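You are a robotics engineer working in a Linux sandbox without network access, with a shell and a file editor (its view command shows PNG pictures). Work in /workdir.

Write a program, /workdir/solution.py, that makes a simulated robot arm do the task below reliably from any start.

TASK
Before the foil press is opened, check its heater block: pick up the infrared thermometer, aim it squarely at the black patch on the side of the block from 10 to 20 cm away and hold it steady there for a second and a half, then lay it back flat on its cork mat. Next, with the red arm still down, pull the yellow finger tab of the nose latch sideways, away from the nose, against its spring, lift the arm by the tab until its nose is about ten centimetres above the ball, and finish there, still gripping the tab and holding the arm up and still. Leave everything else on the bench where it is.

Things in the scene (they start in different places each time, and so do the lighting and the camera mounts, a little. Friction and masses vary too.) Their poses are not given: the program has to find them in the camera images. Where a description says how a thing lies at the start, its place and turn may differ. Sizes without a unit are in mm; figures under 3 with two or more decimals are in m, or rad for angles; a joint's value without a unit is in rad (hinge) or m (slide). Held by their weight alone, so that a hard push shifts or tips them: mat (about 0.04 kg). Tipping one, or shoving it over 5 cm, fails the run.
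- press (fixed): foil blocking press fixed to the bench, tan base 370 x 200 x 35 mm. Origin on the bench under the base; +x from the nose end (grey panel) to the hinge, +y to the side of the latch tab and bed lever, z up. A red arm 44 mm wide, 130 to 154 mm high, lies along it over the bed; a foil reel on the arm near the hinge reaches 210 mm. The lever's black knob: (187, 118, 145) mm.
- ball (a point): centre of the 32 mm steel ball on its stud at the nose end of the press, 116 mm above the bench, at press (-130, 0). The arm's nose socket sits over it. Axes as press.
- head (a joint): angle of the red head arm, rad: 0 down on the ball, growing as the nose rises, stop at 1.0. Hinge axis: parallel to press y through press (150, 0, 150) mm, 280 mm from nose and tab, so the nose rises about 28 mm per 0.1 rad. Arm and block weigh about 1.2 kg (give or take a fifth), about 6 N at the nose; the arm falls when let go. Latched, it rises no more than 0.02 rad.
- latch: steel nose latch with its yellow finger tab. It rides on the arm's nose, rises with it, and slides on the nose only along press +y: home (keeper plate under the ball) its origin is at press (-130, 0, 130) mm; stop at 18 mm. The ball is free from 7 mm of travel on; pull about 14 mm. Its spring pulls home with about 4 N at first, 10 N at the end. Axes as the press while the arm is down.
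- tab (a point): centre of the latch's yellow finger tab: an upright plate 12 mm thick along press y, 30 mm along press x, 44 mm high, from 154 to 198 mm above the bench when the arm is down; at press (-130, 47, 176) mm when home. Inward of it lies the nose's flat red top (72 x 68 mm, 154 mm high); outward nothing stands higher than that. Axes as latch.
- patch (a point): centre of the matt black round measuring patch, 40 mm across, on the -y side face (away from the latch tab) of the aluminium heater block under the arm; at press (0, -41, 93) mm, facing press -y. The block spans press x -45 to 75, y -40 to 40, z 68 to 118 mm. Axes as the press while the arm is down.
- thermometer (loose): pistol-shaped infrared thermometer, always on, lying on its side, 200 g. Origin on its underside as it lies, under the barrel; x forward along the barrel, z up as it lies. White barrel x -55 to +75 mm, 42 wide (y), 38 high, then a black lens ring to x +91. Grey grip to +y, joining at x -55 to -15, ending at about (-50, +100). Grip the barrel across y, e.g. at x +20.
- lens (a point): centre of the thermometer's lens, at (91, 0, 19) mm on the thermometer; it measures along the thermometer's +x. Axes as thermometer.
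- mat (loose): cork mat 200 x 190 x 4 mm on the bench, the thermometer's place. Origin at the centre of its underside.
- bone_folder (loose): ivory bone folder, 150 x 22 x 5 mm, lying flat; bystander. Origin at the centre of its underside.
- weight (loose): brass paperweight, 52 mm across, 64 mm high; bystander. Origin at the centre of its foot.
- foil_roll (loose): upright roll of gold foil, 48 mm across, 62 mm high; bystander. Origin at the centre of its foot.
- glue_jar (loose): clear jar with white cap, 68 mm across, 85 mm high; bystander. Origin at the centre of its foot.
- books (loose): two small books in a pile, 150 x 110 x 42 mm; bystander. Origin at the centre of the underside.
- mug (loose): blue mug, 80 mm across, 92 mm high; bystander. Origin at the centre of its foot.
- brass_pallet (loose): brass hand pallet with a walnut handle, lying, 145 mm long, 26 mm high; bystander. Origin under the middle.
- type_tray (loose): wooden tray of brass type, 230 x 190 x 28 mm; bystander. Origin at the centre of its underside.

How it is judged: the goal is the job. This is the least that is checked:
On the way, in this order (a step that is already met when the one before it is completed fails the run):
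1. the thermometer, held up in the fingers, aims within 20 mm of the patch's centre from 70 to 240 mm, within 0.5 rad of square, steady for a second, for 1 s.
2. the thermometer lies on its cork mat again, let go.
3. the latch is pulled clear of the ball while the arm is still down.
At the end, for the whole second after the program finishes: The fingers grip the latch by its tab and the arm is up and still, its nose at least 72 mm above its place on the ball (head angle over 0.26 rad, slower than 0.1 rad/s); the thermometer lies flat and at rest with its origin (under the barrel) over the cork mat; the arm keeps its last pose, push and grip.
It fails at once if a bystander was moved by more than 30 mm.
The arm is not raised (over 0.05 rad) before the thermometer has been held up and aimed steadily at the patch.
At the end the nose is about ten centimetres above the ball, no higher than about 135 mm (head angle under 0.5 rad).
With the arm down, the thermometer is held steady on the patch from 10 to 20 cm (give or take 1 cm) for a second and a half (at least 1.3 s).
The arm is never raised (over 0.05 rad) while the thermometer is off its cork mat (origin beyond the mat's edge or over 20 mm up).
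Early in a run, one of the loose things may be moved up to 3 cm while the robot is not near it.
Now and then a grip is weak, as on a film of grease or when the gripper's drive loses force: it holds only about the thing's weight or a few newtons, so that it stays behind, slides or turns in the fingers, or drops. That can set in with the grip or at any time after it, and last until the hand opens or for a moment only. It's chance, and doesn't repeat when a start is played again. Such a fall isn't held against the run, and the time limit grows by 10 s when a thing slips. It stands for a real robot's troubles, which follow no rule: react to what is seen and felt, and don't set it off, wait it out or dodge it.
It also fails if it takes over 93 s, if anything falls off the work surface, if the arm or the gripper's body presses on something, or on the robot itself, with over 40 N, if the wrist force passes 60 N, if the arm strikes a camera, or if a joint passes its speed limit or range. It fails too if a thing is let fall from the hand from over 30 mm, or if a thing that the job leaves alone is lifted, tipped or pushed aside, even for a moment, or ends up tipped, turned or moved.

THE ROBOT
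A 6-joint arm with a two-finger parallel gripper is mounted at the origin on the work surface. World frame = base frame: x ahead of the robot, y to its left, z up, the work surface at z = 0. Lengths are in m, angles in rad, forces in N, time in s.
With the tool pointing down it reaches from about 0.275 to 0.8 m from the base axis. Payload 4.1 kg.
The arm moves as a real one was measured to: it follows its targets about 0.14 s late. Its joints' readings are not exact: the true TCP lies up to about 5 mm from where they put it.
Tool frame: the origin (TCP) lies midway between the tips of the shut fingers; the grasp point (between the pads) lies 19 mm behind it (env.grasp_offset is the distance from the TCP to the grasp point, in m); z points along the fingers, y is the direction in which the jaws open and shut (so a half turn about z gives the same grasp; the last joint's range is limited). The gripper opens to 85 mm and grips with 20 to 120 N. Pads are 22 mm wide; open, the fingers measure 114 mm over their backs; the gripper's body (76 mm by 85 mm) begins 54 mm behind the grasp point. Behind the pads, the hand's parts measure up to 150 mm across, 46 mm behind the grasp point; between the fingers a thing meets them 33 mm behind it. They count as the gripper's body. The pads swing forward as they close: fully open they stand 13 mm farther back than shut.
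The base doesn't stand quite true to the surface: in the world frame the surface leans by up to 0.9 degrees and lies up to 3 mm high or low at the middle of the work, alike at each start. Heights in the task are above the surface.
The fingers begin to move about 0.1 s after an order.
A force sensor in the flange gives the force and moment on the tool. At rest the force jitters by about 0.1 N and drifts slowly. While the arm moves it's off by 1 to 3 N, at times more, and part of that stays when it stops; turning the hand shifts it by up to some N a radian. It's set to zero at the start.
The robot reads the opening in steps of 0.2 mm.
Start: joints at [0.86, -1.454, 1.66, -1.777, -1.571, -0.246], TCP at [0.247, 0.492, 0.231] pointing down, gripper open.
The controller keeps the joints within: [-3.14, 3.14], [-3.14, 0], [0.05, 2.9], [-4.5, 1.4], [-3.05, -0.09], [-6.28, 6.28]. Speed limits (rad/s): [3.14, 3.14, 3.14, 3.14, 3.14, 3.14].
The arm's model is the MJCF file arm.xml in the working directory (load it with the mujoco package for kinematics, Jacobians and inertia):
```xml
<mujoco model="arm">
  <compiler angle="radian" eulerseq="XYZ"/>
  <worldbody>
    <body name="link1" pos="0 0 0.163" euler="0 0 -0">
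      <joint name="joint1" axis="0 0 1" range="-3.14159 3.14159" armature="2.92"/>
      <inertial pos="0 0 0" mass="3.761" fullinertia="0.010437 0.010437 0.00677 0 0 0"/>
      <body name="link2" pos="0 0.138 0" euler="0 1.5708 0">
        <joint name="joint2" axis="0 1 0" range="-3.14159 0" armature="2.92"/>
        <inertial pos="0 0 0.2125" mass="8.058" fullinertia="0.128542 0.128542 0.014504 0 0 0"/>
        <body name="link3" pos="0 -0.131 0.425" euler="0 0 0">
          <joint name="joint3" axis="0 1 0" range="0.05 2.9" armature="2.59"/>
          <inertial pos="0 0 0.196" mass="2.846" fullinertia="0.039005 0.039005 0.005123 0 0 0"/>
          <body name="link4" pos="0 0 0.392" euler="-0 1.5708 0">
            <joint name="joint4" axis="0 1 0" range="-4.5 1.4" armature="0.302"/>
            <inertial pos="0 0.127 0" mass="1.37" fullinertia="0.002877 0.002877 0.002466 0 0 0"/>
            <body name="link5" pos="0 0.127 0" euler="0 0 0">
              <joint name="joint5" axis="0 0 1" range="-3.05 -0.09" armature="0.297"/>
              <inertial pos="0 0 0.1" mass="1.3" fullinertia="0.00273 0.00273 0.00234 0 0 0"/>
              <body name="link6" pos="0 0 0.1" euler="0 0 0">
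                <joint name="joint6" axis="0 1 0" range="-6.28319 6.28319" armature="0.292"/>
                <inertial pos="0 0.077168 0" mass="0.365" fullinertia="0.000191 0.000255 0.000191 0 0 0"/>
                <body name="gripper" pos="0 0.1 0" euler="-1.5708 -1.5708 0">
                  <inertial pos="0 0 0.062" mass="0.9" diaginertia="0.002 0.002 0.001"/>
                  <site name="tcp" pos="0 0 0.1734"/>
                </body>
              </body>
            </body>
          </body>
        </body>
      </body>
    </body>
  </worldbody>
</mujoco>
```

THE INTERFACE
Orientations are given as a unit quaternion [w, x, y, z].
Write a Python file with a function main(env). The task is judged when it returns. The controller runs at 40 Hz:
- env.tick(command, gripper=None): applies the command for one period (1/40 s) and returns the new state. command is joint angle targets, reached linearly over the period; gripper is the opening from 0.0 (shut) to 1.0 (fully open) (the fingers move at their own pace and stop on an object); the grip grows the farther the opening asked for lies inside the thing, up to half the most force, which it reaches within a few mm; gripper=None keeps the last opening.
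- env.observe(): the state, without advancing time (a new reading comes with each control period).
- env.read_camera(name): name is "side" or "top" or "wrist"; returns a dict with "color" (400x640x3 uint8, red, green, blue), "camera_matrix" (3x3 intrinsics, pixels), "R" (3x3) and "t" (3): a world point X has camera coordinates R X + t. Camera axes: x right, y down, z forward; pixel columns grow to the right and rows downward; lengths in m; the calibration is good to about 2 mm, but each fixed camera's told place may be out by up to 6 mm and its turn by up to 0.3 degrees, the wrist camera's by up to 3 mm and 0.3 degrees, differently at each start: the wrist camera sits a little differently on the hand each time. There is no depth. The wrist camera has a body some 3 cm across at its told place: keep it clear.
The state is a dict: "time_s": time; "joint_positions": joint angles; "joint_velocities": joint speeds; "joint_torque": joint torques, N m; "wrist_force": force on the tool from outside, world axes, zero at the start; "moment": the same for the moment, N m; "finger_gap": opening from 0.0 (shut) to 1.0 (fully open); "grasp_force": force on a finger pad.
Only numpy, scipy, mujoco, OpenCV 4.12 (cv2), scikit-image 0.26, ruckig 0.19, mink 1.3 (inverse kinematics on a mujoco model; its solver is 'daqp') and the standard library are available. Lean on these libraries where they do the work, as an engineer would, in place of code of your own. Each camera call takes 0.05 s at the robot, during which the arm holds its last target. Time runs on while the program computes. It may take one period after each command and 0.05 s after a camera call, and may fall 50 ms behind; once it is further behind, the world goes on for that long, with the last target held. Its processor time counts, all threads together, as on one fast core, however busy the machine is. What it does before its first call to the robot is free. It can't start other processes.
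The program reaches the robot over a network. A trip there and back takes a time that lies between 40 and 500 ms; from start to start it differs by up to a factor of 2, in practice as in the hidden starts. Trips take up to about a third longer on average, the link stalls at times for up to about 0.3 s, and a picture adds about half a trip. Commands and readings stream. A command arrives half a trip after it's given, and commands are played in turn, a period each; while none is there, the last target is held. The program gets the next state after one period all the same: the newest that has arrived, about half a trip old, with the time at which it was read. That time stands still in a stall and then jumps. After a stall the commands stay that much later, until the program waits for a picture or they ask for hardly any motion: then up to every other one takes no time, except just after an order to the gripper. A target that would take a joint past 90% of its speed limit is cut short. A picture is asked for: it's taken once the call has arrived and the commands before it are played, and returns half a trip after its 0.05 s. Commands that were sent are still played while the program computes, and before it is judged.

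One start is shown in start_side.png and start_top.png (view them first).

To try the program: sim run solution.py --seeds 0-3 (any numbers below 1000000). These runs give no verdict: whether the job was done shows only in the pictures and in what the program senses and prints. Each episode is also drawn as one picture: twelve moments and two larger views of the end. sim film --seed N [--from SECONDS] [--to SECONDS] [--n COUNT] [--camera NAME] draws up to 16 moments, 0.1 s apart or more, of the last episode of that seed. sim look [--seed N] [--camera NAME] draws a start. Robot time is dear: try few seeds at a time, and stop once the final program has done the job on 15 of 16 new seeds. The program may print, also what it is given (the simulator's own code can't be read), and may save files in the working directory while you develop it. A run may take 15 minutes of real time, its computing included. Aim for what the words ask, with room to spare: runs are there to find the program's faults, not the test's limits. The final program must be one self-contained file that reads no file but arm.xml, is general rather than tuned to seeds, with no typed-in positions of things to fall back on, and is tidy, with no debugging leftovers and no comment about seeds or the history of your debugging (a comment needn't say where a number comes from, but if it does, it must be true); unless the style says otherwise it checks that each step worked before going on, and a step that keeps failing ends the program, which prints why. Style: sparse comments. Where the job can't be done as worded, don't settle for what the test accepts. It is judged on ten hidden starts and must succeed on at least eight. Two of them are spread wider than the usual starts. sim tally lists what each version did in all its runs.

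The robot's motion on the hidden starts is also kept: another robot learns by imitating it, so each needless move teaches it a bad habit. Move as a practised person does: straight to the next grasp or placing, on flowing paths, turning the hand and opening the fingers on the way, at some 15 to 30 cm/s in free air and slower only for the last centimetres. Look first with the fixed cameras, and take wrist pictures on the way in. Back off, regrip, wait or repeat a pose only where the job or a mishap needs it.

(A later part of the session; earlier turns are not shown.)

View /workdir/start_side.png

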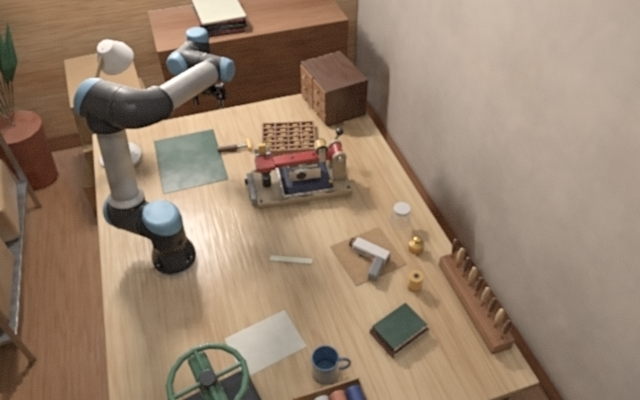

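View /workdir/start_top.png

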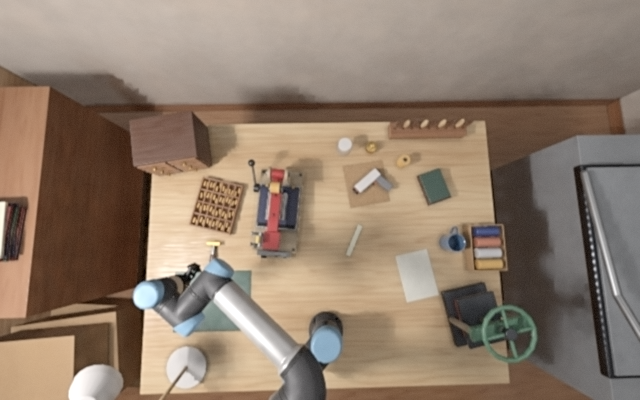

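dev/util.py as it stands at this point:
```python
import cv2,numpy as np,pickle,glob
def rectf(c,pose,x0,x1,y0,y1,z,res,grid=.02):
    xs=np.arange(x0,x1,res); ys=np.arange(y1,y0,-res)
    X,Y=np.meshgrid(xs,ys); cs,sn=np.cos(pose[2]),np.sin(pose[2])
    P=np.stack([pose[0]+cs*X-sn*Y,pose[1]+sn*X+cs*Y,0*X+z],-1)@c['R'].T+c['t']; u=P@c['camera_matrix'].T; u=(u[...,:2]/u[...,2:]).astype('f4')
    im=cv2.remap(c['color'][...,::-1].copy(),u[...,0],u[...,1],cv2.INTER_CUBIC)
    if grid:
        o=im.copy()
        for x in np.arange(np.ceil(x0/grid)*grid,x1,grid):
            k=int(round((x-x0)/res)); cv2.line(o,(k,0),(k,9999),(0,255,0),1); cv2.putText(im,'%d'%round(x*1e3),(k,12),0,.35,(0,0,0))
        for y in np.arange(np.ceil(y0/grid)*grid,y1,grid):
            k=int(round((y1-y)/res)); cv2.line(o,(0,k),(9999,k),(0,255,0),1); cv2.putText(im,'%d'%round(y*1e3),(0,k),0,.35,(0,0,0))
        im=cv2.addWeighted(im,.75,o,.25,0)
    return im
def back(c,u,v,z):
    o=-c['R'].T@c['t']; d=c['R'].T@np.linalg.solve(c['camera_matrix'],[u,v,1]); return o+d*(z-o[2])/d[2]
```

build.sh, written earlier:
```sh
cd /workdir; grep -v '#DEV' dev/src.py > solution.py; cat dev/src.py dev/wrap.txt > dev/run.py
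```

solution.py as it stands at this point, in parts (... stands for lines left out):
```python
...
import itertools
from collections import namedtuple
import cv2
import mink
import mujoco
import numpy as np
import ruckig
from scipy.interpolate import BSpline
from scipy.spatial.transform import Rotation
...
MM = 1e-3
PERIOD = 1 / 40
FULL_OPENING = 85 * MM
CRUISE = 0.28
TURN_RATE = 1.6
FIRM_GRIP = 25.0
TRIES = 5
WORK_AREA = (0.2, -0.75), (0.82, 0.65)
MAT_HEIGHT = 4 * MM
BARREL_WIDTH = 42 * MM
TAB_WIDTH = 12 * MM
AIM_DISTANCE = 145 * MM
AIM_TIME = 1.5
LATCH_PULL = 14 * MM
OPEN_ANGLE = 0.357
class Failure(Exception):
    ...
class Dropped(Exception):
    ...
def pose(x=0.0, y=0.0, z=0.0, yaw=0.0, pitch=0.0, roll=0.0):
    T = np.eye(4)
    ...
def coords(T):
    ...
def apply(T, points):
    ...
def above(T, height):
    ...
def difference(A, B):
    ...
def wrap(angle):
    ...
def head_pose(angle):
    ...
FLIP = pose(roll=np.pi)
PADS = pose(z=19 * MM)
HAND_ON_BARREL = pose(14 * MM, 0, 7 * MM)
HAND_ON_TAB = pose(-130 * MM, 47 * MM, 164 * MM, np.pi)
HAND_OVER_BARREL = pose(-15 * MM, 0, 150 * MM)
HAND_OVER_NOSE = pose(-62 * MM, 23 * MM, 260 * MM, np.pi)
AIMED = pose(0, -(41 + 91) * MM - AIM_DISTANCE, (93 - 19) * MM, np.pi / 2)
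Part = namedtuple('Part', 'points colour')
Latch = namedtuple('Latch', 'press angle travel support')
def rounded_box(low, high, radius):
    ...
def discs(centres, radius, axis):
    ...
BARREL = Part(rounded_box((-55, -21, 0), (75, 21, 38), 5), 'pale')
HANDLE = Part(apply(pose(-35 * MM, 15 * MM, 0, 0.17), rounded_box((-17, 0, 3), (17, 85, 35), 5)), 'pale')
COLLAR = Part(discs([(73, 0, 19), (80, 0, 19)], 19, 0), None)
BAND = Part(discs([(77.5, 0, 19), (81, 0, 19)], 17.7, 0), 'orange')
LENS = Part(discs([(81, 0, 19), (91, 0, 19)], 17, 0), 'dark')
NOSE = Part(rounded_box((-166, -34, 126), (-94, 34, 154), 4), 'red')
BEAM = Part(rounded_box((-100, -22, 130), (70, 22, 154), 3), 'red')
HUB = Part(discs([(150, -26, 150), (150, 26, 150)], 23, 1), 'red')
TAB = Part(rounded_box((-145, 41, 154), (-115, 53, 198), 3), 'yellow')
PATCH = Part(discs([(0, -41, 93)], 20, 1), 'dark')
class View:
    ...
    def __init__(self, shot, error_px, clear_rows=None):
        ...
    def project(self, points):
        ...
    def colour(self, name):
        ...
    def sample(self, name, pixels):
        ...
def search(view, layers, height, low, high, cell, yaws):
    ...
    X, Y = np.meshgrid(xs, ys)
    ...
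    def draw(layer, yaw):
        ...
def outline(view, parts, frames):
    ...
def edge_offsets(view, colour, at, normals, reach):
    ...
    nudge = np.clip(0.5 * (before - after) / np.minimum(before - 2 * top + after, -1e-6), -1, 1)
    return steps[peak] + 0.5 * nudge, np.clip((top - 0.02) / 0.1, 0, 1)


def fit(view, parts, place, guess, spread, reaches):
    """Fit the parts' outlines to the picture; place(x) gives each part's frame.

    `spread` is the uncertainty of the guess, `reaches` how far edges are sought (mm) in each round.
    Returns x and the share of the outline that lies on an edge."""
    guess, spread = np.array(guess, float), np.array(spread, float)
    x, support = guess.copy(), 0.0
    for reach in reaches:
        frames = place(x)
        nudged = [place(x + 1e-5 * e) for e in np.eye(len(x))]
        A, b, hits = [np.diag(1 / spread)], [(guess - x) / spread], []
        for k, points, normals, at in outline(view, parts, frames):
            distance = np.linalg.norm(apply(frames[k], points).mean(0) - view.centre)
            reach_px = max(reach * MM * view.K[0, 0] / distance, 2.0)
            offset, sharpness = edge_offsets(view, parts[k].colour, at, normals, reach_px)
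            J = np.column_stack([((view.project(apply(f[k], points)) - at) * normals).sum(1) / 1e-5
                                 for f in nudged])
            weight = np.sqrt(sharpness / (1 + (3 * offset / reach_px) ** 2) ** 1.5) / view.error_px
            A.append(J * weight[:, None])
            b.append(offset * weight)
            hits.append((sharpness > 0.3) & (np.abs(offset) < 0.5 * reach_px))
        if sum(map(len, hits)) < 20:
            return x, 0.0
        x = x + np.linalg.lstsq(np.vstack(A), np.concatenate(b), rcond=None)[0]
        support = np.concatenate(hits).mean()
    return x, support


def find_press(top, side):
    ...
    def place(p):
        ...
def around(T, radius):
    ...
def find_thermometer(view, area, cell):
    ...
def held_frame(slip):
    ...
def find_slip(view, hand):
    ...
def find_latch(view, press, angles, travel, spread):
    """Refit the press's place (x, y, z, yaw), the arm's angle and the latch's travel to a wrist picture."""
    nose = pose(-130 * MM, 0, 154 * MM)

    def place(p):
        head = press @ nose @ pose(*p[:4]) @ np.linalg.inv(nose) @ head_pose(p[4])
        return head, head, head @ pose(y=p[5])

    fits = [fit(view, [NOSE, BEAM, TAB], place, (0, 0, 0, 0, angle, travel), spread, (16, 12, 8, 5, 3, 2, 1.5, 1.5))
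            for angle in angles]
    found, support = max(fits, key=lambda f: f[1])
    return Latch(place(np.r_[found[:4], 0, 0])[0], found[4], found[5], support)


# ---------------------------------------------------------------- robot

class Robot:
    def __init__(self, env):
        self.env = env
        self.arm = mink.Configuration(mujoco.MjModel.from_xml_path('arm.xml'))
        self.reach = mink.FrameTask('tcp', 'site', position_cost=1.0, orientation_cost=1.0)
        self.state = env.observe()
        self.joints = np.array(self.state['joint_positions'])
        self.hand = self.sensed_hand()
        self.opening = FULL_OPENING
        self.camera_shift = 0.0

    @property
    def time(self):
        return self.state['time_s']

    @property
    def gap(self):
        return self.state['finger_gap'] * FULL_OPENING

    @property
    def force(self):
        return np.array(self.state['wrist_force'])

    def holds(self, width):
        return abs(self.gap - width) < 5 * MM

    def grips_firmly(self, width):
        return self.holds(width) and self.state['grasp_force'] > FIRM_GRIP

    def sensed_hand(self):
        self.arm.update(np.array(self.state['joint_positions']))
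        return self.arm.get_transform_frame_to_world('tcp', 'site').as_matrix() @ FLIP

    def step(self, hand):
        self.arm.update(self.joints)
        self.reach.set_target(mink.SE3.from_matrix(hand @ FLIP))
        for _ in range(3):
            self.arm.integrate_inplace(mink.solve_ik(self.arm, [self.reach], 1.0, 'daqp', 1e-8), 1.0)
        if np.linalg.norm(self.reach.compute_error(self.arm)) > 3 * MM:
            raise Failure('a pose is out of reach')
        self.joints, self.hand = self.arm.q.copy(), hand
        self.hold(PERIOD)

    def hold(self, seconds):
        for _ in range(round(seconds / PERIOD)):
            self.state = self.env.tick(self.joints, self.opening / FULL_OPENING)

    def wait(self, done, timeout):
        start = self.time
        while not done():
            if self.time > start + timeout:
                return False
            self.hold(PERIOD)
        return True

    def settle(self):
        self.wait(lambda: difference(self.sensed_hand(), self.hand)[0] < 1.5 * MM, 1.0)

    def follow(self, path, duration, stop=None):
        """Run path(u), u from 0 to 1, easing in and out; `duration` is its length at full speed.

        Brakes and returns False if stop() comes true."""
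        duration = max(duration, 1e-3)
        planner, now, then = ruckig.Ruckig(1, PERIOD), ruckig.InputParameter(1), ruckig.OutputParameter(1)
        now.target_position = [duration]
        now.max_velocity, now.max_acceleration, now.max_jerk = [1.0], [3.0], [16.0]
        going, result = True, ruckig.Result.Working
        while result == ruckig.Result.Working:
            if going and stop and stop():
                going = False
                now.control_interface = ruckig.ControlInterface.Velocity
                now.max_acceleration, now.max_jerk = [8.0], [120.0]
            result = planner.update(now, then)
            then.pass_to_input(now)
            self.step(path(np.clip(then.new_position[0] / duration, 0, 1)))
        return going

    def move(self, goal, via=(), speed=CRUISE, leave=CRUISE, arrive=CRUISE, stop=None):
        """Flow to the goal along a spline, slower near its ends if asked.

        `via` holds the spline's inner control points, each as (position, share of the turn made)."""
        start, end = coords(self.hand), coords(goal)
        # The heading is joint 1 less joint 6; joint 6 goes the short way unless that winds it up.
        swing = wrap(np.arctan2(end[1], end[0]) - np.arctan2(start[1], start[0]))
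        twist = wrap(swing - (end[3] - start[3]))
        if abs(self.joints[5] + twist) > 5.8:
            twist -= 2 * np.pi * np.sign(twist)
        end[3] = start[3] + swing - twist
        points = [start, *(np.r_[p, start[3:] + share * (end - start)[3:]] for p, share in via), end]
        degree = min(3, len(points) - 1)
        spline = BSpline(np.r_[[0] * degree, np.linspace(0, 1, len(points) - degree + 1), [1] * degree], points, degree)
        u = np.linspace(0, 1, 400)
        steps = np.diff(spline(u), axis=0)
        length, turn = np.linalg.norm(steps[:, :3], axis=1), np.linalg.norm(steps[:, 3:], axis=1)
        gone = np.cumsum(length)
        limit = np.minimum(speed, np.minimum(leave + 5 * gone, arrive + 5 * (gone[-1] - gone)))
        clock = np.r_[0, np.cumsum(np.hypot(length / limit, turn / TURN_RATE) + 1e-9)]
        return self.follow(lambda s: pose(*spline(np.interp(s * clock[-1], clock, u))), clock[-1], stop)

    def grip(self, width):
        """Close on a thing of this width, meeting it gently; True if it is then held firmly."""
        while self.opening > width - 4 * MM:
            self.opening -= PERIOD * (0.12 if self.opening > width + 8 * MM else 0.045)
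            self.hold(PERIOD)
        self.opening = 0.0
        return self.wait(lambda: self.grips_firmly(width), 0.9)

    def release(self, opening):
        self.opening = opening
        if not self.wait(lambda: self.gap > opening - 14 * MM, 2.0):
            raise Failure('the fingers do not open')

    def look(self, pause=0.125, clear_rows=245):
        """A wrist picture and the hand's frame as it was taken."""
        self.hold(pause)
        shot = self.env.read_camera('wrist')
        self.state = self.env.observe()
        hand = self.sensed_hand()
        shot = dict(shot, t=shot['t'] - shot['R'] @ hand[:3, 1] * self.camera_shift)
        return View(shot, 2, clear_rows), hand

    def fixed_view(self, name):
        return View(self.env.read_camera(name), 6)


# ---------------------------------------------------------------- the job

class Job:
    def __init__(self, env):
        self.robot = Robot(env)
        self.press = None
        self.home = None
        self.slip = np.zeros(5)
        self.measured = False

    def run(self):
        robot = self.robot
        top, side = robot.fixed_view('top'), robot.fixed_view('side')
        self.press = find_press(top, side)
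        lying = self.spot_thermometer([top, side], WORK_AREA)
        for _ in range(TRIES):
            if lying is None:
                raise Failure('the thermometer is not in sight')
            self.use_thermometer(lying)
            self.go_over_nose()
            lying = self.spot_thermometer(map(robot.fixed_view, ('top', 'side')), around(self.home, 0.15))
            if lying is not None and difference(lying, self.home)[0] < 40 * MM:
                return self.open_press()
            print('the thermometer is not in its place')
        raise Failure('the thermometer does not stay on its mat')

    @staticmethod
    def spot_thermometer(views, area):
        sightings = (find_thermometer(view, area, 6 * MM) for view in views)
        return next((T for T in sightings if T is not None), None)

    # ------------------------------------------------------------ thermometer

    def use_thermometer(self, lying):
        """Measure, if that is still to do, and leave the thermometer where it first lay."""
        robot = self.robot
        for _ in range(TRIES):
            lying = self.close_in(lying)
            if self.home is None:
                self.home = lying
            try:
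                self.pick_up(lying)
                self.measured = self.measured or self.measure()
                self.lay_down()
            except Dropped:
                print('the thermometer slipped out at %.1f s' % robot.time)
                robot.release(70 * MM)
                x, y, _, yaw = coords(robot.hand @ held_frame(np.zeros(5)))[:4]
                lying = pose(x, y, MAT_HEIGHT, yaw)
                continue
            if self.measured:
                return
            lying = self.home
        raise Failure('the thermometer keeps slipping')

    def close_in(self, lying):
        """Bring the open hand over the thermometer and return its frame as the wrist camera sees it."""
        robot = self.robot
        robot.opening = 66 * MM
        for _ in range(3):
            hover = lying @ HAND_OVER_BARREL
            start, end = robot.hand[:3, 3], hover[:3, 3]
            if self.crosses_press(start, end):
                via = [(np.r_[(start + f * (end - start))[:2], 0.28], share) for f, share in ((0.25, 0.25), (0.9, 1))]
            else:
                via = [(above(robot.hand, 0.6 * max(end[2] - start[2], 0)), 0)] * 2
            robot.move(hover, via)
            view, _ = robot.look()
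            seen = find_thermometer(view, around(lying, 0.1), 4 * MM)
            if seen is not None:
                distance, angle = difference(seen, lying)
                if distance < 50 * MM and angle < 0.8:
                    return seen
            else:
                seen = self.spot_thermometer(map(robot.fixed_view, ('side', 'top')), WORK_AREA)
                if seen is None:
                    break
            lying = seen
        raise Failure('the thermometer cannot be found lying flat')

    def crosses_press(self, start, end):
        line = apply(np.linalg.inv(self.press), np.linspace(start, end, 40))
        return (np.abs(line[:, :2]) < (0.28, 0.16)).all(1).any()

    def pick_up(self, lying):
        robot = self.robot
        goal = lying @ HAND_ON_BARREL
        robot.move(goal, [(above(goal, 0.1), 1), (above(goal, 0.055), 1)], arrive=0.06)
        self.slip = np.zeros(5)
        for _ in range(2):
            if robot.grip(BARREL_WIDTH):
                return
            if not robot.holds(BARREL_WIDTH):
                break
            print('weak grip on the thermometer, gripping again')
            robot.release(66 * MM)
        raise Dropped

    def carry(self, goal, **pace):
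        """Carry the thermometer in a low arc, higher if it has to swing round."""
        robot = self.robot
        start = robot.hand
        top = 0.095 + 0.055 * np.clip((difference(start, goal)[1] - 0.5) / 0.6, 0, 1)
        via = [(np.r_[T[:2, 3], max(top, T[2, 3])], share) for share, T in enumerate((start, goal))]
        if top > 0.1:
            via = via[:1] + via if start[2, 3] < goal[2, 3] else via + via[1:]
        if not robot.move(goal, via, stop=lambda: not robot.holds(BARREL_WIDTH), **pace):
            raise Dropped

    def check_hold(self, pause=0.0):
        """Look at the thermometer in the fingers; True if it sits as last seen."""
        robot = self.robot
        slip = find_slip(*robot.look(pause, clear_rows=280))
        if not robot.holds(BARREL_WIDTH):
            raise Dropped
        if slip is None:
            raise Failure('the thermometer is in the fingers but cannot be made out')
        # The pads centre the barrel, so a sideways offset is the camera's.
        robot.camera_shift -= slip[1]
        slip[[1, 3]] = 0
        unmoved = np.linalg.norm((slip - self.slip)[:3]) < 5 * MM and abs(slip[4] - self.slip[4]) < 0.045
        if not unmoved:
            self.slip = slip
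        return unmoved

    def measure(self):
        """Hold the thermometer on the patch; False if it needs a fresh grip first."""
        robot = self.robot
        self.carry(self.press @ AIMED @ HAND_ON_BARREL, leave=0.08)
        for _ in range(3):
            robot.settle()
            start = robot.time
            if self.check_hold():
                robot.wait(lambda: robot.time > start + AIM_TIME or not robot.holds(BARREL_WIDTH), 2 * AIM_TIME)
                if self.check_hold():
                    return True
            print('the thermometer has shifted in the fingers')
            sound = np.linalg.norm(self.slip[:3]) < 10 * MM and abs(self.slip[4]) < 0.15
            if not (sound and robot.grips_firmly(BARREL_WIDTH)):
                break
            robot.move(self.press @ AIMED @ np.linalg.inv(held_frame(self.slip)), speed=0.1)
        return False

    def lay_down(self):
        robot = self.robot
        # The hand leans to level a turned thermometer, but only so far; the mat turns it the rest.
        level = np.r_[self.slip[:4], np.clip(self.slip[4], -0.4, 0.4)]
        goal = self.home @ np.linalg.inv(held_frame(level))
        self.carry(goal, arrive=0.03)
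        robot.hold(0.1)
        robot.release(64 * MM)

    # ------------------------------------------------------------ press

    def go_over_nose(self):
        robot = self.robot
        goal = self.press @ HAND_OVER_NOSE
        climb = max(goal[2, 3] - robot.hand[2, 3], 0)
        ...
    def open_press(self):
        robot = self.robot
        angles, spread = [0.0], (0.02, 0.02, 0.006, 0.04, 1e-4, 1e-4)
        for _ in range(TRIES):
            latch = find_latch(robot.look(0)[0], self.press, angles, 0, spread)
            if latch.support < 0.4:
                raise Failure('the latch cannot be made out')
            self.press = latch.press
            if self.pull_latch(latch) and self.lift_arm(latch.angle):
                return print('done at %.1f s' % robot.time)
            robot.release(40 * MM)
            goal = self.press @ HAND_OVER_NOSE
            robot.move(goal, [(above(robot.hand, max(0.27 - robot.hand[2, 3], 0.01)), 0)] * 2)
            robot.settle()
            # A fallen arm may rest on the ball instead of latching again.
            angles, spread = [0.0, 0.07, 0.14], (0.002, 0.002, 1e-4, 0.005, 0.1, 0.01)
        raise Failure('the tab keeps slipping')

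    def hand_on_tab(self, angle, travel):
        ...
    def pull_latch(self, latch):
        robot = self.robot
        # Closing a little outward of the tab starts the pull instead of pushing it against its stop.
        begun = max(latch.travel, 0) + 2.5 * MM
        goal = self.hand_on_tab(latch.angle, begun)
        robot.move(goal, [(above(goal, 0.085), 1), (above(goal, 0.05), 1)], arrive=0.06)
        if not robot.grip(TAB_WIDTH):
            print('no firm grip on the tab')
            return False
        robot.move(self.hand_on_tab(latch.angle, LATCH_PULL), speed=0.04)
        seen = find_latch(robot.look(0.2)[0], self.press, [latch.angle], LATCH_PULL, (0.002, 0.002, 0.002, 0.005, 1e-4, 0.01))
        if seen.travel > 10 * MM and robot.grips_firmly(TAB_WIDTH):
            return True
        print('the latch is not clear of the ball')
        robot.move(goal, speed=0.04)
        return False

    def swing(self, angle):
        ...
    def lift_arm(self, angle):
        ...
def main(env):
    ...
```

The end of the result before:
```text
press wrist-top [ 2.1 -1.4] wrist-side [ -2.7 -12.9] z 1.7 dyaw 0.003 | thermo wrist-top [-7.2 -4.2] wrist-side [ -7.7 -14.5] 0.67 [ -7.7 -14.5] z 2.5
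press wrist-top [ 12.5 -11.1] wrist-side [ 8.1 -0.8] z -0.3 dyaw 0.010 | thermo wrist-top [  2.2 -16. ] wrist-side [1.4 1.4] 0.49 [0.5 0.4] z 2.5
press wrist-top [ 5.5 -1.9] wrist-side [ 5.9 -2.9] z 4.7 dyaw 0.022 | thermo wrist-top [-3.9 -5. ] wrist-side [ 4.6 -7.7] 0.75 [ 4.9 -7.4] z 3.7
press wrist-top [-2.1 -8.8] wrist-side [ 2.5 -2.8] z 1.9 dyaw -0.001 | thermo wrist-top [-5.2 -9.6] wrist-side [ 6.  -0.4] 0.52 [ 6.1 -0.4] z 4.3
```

```bash
cd /workdir; cat > dev/t7.py <<'E'
from util import *
from src import *
np.set_printoptions(precision=4,suppress=True,linewidth=160)
arm=mink.Configuration(mujoco.MjModel.from_xml_path('arm.xml'))
def H(L,k): arm.update(L['ticks'][min(k,len(L['ticks'])-1)][2]['joint_positions']); return arm.get_transform_frame_to_world('tcp','site').as_matrix()@FLIP
def overlay(v,parts,frames,box,scale=3,name=None,reach=3):
    src=v.image.astype('u1')[...,::-1] if name is None else cv2.cvtColor(np.clip(v.colour(name)*560,0,255).astype('u1'),cv2.COLOR_GRAY2BGR)
    im=cv2.resize(src,None,fx=scale,fy=scale,interpolation=cv2.INTER_CUBIC)
    for k,p,n,at in outline(v,parts,frames):
        o,s=edge_offsets(v,parts[k].colour,at,n,reach)
        for a,b in zip(at,at+n*o[:,None]):
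            cv2.circle(im,tuple(((a+.5)*scale-.5).round().astype(int)),1,(0,255,0),-1); cv2.circle(im,tuple(((b+.5)*scale-.5).round().astype(int)),1,(255,0,255),-1)
    x,y,w,h=[b*scale for b in box]; return im[y:y+h,x:x+w]
if __name__=='__main__':
  r=[];r2=[]
  for f in sorted(glob.glob('data/log*'))[1:5]:
    L=pickle.load(open(f,'rb'))
    for n,t,k,c in L['shots']:
        if n=='wrist' and k and abs(L['ticks'][k-1][2]['finger_gap']*85-41)<.6 and L['ticks'][k-1][1]==0:
            v=View(c,2,280); h=H(L,k); s=find_slip(v,h); P=[BARREL,COLLAR,BAND,LENS]
            r.append(overlay(v,P,[h@held_frame(s)]*4,(190,60,160,240),3)); r2.append(overlay(v,P,[h@held_frame(s)]*4,(190,60,160,240),3,'pale')); break
  cv2.imwrite('dev/a.png',np.vstack([np.hstack(r),np.hstack(r2)]))
E
python dev/t7.py
```

View /workdir/dev/a.png

```text
slip [-0.0005  0.0001 -0.0004  0.0023  0.0019] 0.83 -0.25 0
slip [-0.0001  0.0021  0.0036  0.0189  0.0515] 0.82 0 0
slip [-0.0004 -0.0008  0.0015  0.0079  0.0169] 0.84 0 0
slip [0.0004 0.0002 0.0009 0.0048 0.0103] 0.9 0 0
```

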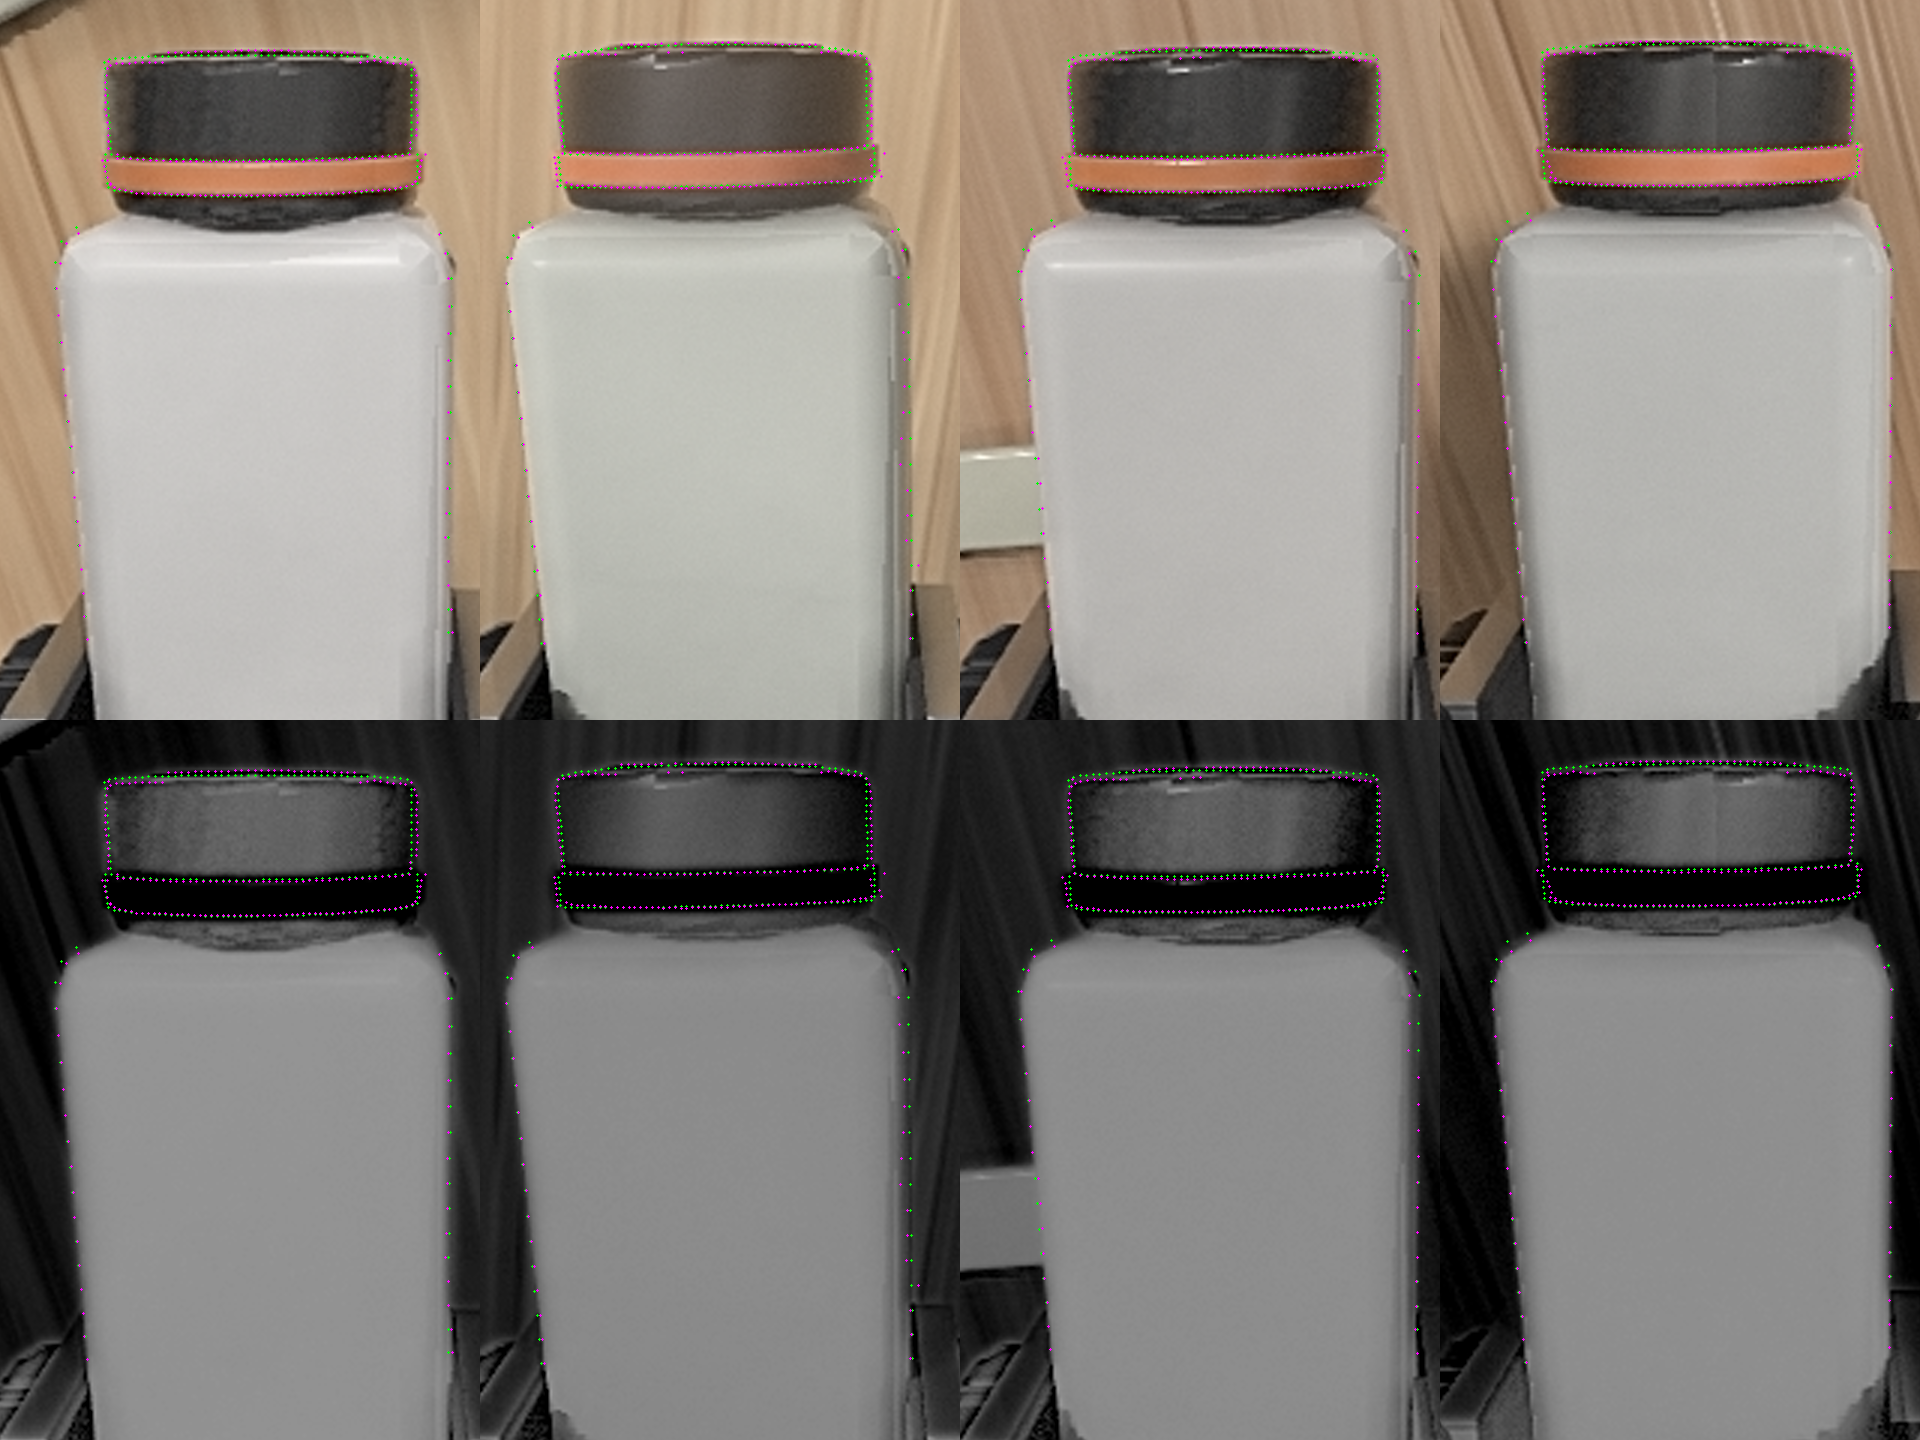

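```bash
cd /workdir; python - <<'E'
s=open('dev/src.py').read()
def rep(a,b,n=1):
    global s
    assert s.count(a)>=1,a
    s=s.replace(a,b)
def between(a,b,new):
    global s
    i=s.index(a); j=s.index(b,i); s=s[:i]+new+s[j:]
rep("`spread` is the uncertainty of the guess, `reaches` how far edges are sought (mm) in each round.","`spread` is the uncertainty of the guess (0: known), `reaches` how far edges are sought (mm) in each round.")
rep("np.array(guess, float), np.array(spread, float)","np.array(guess, float), np.maximum(spread, 1e-7)")
rep("""        self.opening = FULL_OPENING
        self.camera_shift""","""        self.opening = FULL_OPENING
        self.closing = []
        self.camera_shift""")
rep("""            self.state = self.env.tick(""","""            if self.closing:
                self.opening = self.closing.pop(0)
            self.state = self.env.tick(""")
rep("arrive=CRUISE, stop=None):","arrive=CRUISE, stop=None, near=None):")
rep("""each as (position, share of the turn made).\"\"\"""","""each as (position, share of the turn made).
        `near` is (distance, action): the action is called once, that far from the goal.\"\"\"""")
between("        return self.follow(lambda s: pose(*spline","    def release(",'''        pending = [near] if near else []

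        def path(share):
            point = spline(np.interp(share * clock[-1], clock, u))
            if pending and np.linalg.norm(point[:3] - end[:3]) < near[0]:
                pending.pop()[1]()
            return pose(*point)

        return self.follow(path, clock[-1], stop)

    def close_on(self, width):
        """Start closing the fingers on a thing of this width, meeting it gently."""
        self.closing = [*np.arange(self.opening, width + 7 * MM, -3 * MM),
                        *np.arange(width + 7 * MM, width - 4 * MM, -1.1 * MM), 0.0]

    def gripped(self, width):
        self.wait(lambda: not self.closing, 2.0)
        return self.wait(lambda: self.grips_firmly(width), 0.9)

    def ease_grip(self):
        self.opening = self.gap

''')
rep("        self.opening = opening\n        if not","        self.opening, self.closing = opening, []\n        if not")
rep("        self.slip = np.zeros(5)\n        self.measured","        self.slip = None\n        self.measured")
rep("coords(robot.hand @ held_frame(np.zeros(5)))[:4]","coords(robot.hand @ np.linalg.inv(HAND_ON_BARREL))[:4]")
between("    def pick_up(","    def carry(",'''    def pick_up(self, lying):
        robot = self.robot
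        goal = lying @ HAND_ON_BARREL
        self.slip = None
        robot.move(goal, [(above(goal, 0.1), 1), (above(goal, 0.055), 1)], arrive=0.06,
                   near=(3 * MM, lambda: robot.close_on(BARREL_WIDTH)))
        if not robot.gripped(BARREL_WIDTH):
            print('no firm grip on the thermometer, closing again')
            robot.release(66 * MM)
            robot.close_on(BARREL_WIDTH)
            if not robot.gripped(BARREL_WIDTH):
                raise Dropped

''')
between("    def check_hold(","    # ------------------------------------------------------------ press",'''    def sits_true(self):
        """Look at the thermometer in the fingers; if it has shifted, note how."""
        robot = self.robot
        slip = find_slip(*robot.look(0, clear_rows=280))
        if not robot.holds(BARREL_WIDTH):
            raise Dropped
        if slip is None:
            # Turned out of the picture: its weight can only have swung it tail down.
            slip = np.array([0, 0, 0, 0, -0.8])
        sideways, slip[[1, 3]] = slip[1], 0
        lens_shift = apply(held_frame(slip), LENS.points) - apply(held_frame(0 * slip), LENS.points)
        if np.linalg.norm(lens_shift.mean(0)) < 4.5 * MM and abs(slip[4]) < 0.09:
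            # The pads centre the barrel, so a sideways offset is the camera's.
            robot.camera_shift -= sideways
            return True
        print('the thermometer has shifted in the fingers at %.1f s' % robot.time)
        self.slip = slip
        return False

    def measure(self):
        """Hold the thermometer on the patch; False if it needs a fresh grip first."""
        robot = self.robot
        self.carry(self.press @ AIMED @ HAND_ON_BARREL, leave=0.08)
        robot.settle()
        start = robot.time
        if not self.sits_true():
            return False
        robot.fixed_view('side') #DEV
        robot.wait(lambda: robot.time > start + AIM_TIME or not robot.holds(BARREL_WIDTH), 2 * AIM_TIME)
        return self.sits_true()

    def lay_down(self):
        robot = self.robot
        goal = self.home @ HAND_ON_BARREL
        if self.slip is not None:
            # The hand leans to level a turned thermometer, but only so far; the mat turns it the rest.
            level = np.r_[self.slip[:4], np.clip(self.slip[4], -0.4, 0.4)]
            goal = pose(z=3 * MM) @ self.home @ np.linalg.inv(held_frame(level))
        # With the grip eased, it gives way between the pads if it meets the mat early.
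        self.carry(goal, arrive=0.03, near=(70 * MM, robot.ease_grip))
        robot.release(64 * MM)

''')
rep("(0.02, 0.02, 0.006, 0.04, 1e-4, 1e-4)","(0.02, 0.02, 0.006, 0.04, 0, 0)")
rep("(0.002, 0.002, 1e-4, 0.005, 0.1, 0.01)","(0.0005, 0.001, 0, 0, 0.1, 0.01)")
between("        robot.move(goal, [(above(goal, 0.085)","def main(",'''        robot.move(goal, [(above(goal, 0.085), 1), (above(goal, 0.05), 1)], arrive=0.06,
                   near=(3 * MM, lambda: robot.close_on(TAB_WIDTH)))
        unloaded = robot.force
        if not robot.gripped(TAB_WIDTH):
            print('no firm grip on the tab')
            return False
        robot.move(self.hand_on_tab(latch.angle, LATCH_PULL), speed=0.06,
                   stop=lambda: np.linalg.norm(robot.force - unloaded) > 20)
        seen = find_latch(robot.look(0.2)[0], self.press, [latch.angle], LATCH_PULL, (0, 0.003, 0, 0, 0, 0.01))
        print('pull force', self.press[:3, :3].T @ (robot.force - unloaded)) #DEV
        if seen.travel > 10 * MM and robot.grips_firmly(TAB_WIDTH):
            return True
        print('the latch is not held clear of the ball')
        robot.move(goal, speed=0.06)
        return False

    def swing(self, angle):
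        """Turn the hand about the press's hinge; False if the tab is lost or the arm resists."""
        robot = self.robot
        grip, force = np.linalg.inv(self.press) @ robot.hand, robot.force
        return robot.follow(lambda u: self.press @ head_pose(u * angle) @ grip, abs(angle) / 0.42,
                            lambda: not robot.holds(TAB_WIDTH) or np.linalg.norm(robot.force - force) > 28)

    def lift_arm(self, angle):
        robot = self.robot
        for _ in range(2):
            if not self.swing(OPEN_ANGLE - angle):
                break
            robot.settle()
            angle = find_latch(robot.look(0.1)[0], self.press, [OPEN_ANGLE, OPEN_ANGLE - 0.07], LATCH_PULL,
                               (0, 0, 0, 0, 0.1, 0.01)).angle
            print('lift force', self.press[:3, :3].T @ robot.force, robot.gap) #DEV
            if not robot.grips_firmly(TAB_WIDTH) or angle < OPEN_ANGLE - 0.07:
                break
            if angle > OPEN_ANGLE - 0.03:
                return True
        print('the tab slipped at %.1f s' % robot.time)
        if robot.holds(TAB_WIDTH):
            self.swing(-angle)
        return False


''')
open('dev/src.py','w').write(s)
E
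sh dev/build.sh; sim run dev/run.py --seeds 4-9
```

```text
seed 4: ran (40.72 s, 1.77 s of it while the program computed)
  peaks (forces smoothed over 0.04 s; joint_speed as a share of its limit): {'wrist_N': 5.73, 'joint_speed': 0.24}
  printed:
    press 0.8761306405067444 [ 0.5908  0.1326 -0.2677] [ 0.5932  0.1327 -0.2678] 0.803921568627451
    thermo [ 0.5516 -0.2461  0.004   1.314 ] 0.83 0.84
    thermo [ 0.5597 -0.2505  0.0066  1.3991] 0.75 0.68
    slip [ 0.0032  0.0002 -0.004  -0.0009  0.0295] 0.77 0.25 -0.015
    the thermometer has shifted in the fingers at 8.4 s
    thermo [ 0.5589 -0.2535  0.0063  1.3989] 0.76 0.73
    slip [ 0.0039  0.0003 -0.0041 -0.0006  0.0227] 0.76 0.25 -0.015
    the thermometer has shifted in the fingers at 15.6 s
    thermo [ 0.5588 -0.2542  0.0062  1.3989] 0.76 0.8
    slip [ 0.0042  0.0003 -0.0041  0.0002  0.0206] 0.74 0.25 -0.015
    the thermometer has shifted in the fingers at 22.7 s
    thermo [ 0.559  -0.2532  0.0064  1.4052] 0.77 0.74
    slip [ 0.0037  0.0003 -0.0041  0.0007  0.0265] 0.77 0.25 -0.015
    the thermometer has shifted in the fingers at 29.8 s
    thermo [ 0.5587 -0.2537  0.0069  1.4025] 0.77 0.7
    slip [ 0.0036  0.0003 -0.0045 -0.0023  0.025 ] 0.77 0.25 -0.015
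    the thermometer has shifted in the fingers at 37.2 s
    stopped: the thermometer keeps slipping
    /workdir/data/log_1799221133993318489.pkl
seed 5: ran (20.61 s, 0.35 s of it while the program computed)
  peaks (forces smoothed over 0.04 s; joint_speed as a share of its limit): {'wrist_N': 14.19, 'joint_speed': 0.25}
  printed:
    press 0.85008704662323 [ 0.5522  0.2622 -0.1844] [ 0.5591  0.2723 -0.1845] 0.6530612244897959
    thermo [ 0.4376 -0.1924  0.004   1.0024] 0.83 0.94
    thermo [ 0.442  -0.1942  0.0035  1.0115] 0.75 0.86
    slip [-0.0006 -0.0004  0.0006  0.0023  0.0111] 0.83 0 0
    slip [-0.0003 -0.0001  0.0004  0.0026  0.0088] 0.83 0 0
    thermo [ 0.438 -0.193  0.004  1.008] 0.78 0.9
    latch [ 0.005  -0.0059  0.      0.0167  0.      0.    ] 0.77
    latch [ 0.     -0.0003  0.     -0.      0.      0.0141] 0.49
    pull force [-1.0891 -8.0963  4.9184]
    latch [ 0.     -0.     -0.      0.      0.361   0.0136] 0.45
    lift force [ -8.4834 -12.2297  -0.3196] 0.011217213114754099
    done at 19.2 s
    /workdir/data/log_1799221101000666596.pkl
seed 6: ran (21.49 s, 0.28 s of it while the program computed)
  peaks (forces smoothed over 0.04 s; joint_speed as a share of its limit): {'wrist_N': 11.66, 'joint_speed': 0.3}
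  printed:
    press 0.8280878067016602 [ 0.5756  0.151  -0.1237] [ 0.5846  0.151  -0.1239] 0.42483660130718953
    thermo [ 0.5671 -0.334   0.004   1.9255] 0.83 0.87
    thermo [ 0.5671 -0.3324  0.0048  1.9214] 0.75 0.84
    slip [-0.0002 -0.0006  0.0022  0.0093  0.0177] 0.86 0 0
    slip [-0.0001 -0.      0.0021  0.0102  0.0201] 0.87 0 0
    thermo [ 0.5663 -0.3341  0.004   1.9157] 0.84 0.85
    latch [ 0.0071 -0.0009  0.0032  0.0042  0.      0.    ] 0.86
    latch [ 0.      0.0001  0.     -0.      0.      0.0128] 0.53
    pull force [-1.1752 -8.5116  4.4513]
    latch [ 0.      0.     -0.     -0.      0.3583  0.0129] 0.42
    lift force [ -3.6151 -11.4089  -6.0301] 0.011217213114754099
    done at 20.1 s
    /workdir/data/log_1799221102616240550.pkl
seed 7: ran (22.99 s, 0.3 s of it while the program computed)
  peaks (forces smoothed over 0.04 s; joint_speed as a share of its limit): {'wrist_N': 11.69, 'joint_speed': 0.29}
  printed:
    press 0.8884483575820923 [ 0.5229  0.2009 -0.1897] [ 0.5242  0.2034 -0.1897] 0.5131578947368421
    thermo [ 0.476  -0.3553  0.004   1.5047] 0.86 0.84
    thermo [ 0.4738 -0.3565  0.0052  1.5361] 0.8 0.83
    slip [0.0003 0.0009 0.0016 0.0122 0.0501] 0.92 0 0
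    slip [ 0.0006  0.0002 -0.0002  0.0085  0.0122] 0.88 0 0
    thermo [ 0.4747 -0.3554  0.004   1.4975] 0.86 0.84
    latch [0.0085 0.0009 0.0034 0.0004 0.     0.    ] 0.78
    latch [ 0.      0.0004  0.     -0.     -0.      0.0127] 0.49
    pull force [-1.6799 -9.1358  4.8616]
    latch [ 0.      0.     -0.     -0.      0.356   0.0131] 0.45
    lift force [-1.2158 -8.7831 -7.3128] 0.011217213114754099
    done at 21.6 s
    /workdir/data/log_1799221102356407445.pkl
seed 8: ran (21.3 s, 0.35 s of it while the program computed)
  peaks (forces smoothed over 0.04 s; joint_speed as a share of its limit): {'wrist_N': 11.4, 'joint_speed': 0.26}
  printed:
    press 0.9060536026954651 [0.5348 0.1232 0.0506] [0.5394 0.1164 0.0503] 0.5947712418300654
    thermo [ 0.48   -0.2905  0.004   1.2316] 0.78 0.9
    thermo [ 0.4796 -0.2906  0.0062  1.2385] 0.71 0.64
    slip [0.0019 0.0015 0.0012 0.0018 0.0375] 0.8 0 0
    slip [ 0.002  -0.0001  0.001   0.0027  0.0369] 0.8 0 -0.015
    thermo [ 0.4792 -0.2903  0.004   1.2288] 0.77 0.88
    latch [0.0053 0.0001 0.0007 0.0105 0.     0.    ] 0.79
    latch [ 0.     -0.0005  0.     -0.      0.      0.0131] 0.36
    pull force [-1.5843 -9.7103  3.9841]
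    latch [ 0.     -0.     -0.      0.      0.3607  0.0123] 0.48
    lift force [ 1.7323 -5.5406 -5.3215] 0.011217213114754099
    done at 19.9 s
    /workdir/data/log_1799221134047673436.pkl
seed 9: ran (20.62 s, 0.32 s of it while the program computed)
  peaks (forces smoothed over 0.04 s; joint_speed as a share of its limit): {'wrist_N': 11.52, 'joint_speed': 0.25}
  printed:
    press 0.8852907419204712 [0.56   0.192  0.0583] [0.552  0.1978 0.0583] 0.4666666666666667
    thermo [ 0.5954 -0.231   0.004   1.3027] 0.83 0.95
    thermo [ 0.5914 -0.2345  0.0039  1.3343] 0.78 0.73
    slip [-0.0007 -0.001   0.0016  0.0002  0.0043] 0.86 0 0
    slip [-0.0005  0.      0.0014  0.0002  0.0026] 0.85 0 0
    thermo [ 0.596  -0.2306  0.004   1.2849] 0.77 0.86
    latch [ 0.002  -0.0054  0.0015 -0.0004  0.      0.    ] 0.83
    latch [ 0.      0.0001  0.     -0.      0.      0.0125] 0.32
    pull force [-1.3262 -9.5286  2.8025]
    latch [ 0.      0.     -0.     -0.      0.3595  0.0135] 0.41
    lift force [-7.4915 -6.6603 -4.4454] 0.011217213114754099
    done at 19.2 s
    /workdir/data/log_1799221135133083381.pkl
seed 4 drawn, picture: /workdir/pics/film_16_4.png
seed 5 drawn, picture: /workdir/pics/film_16_5.png
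seed 6 drawn, picture: /workdir/pics/film_16_6.png
seed 7 drawn, picture: /workdir/pics/film_16_7.png
seed 8 drawn, picture: /workdir/pics/film_16_8.png
seed 9 drawn, picture: /workdir/pics/film_16_9.png
6 run
```

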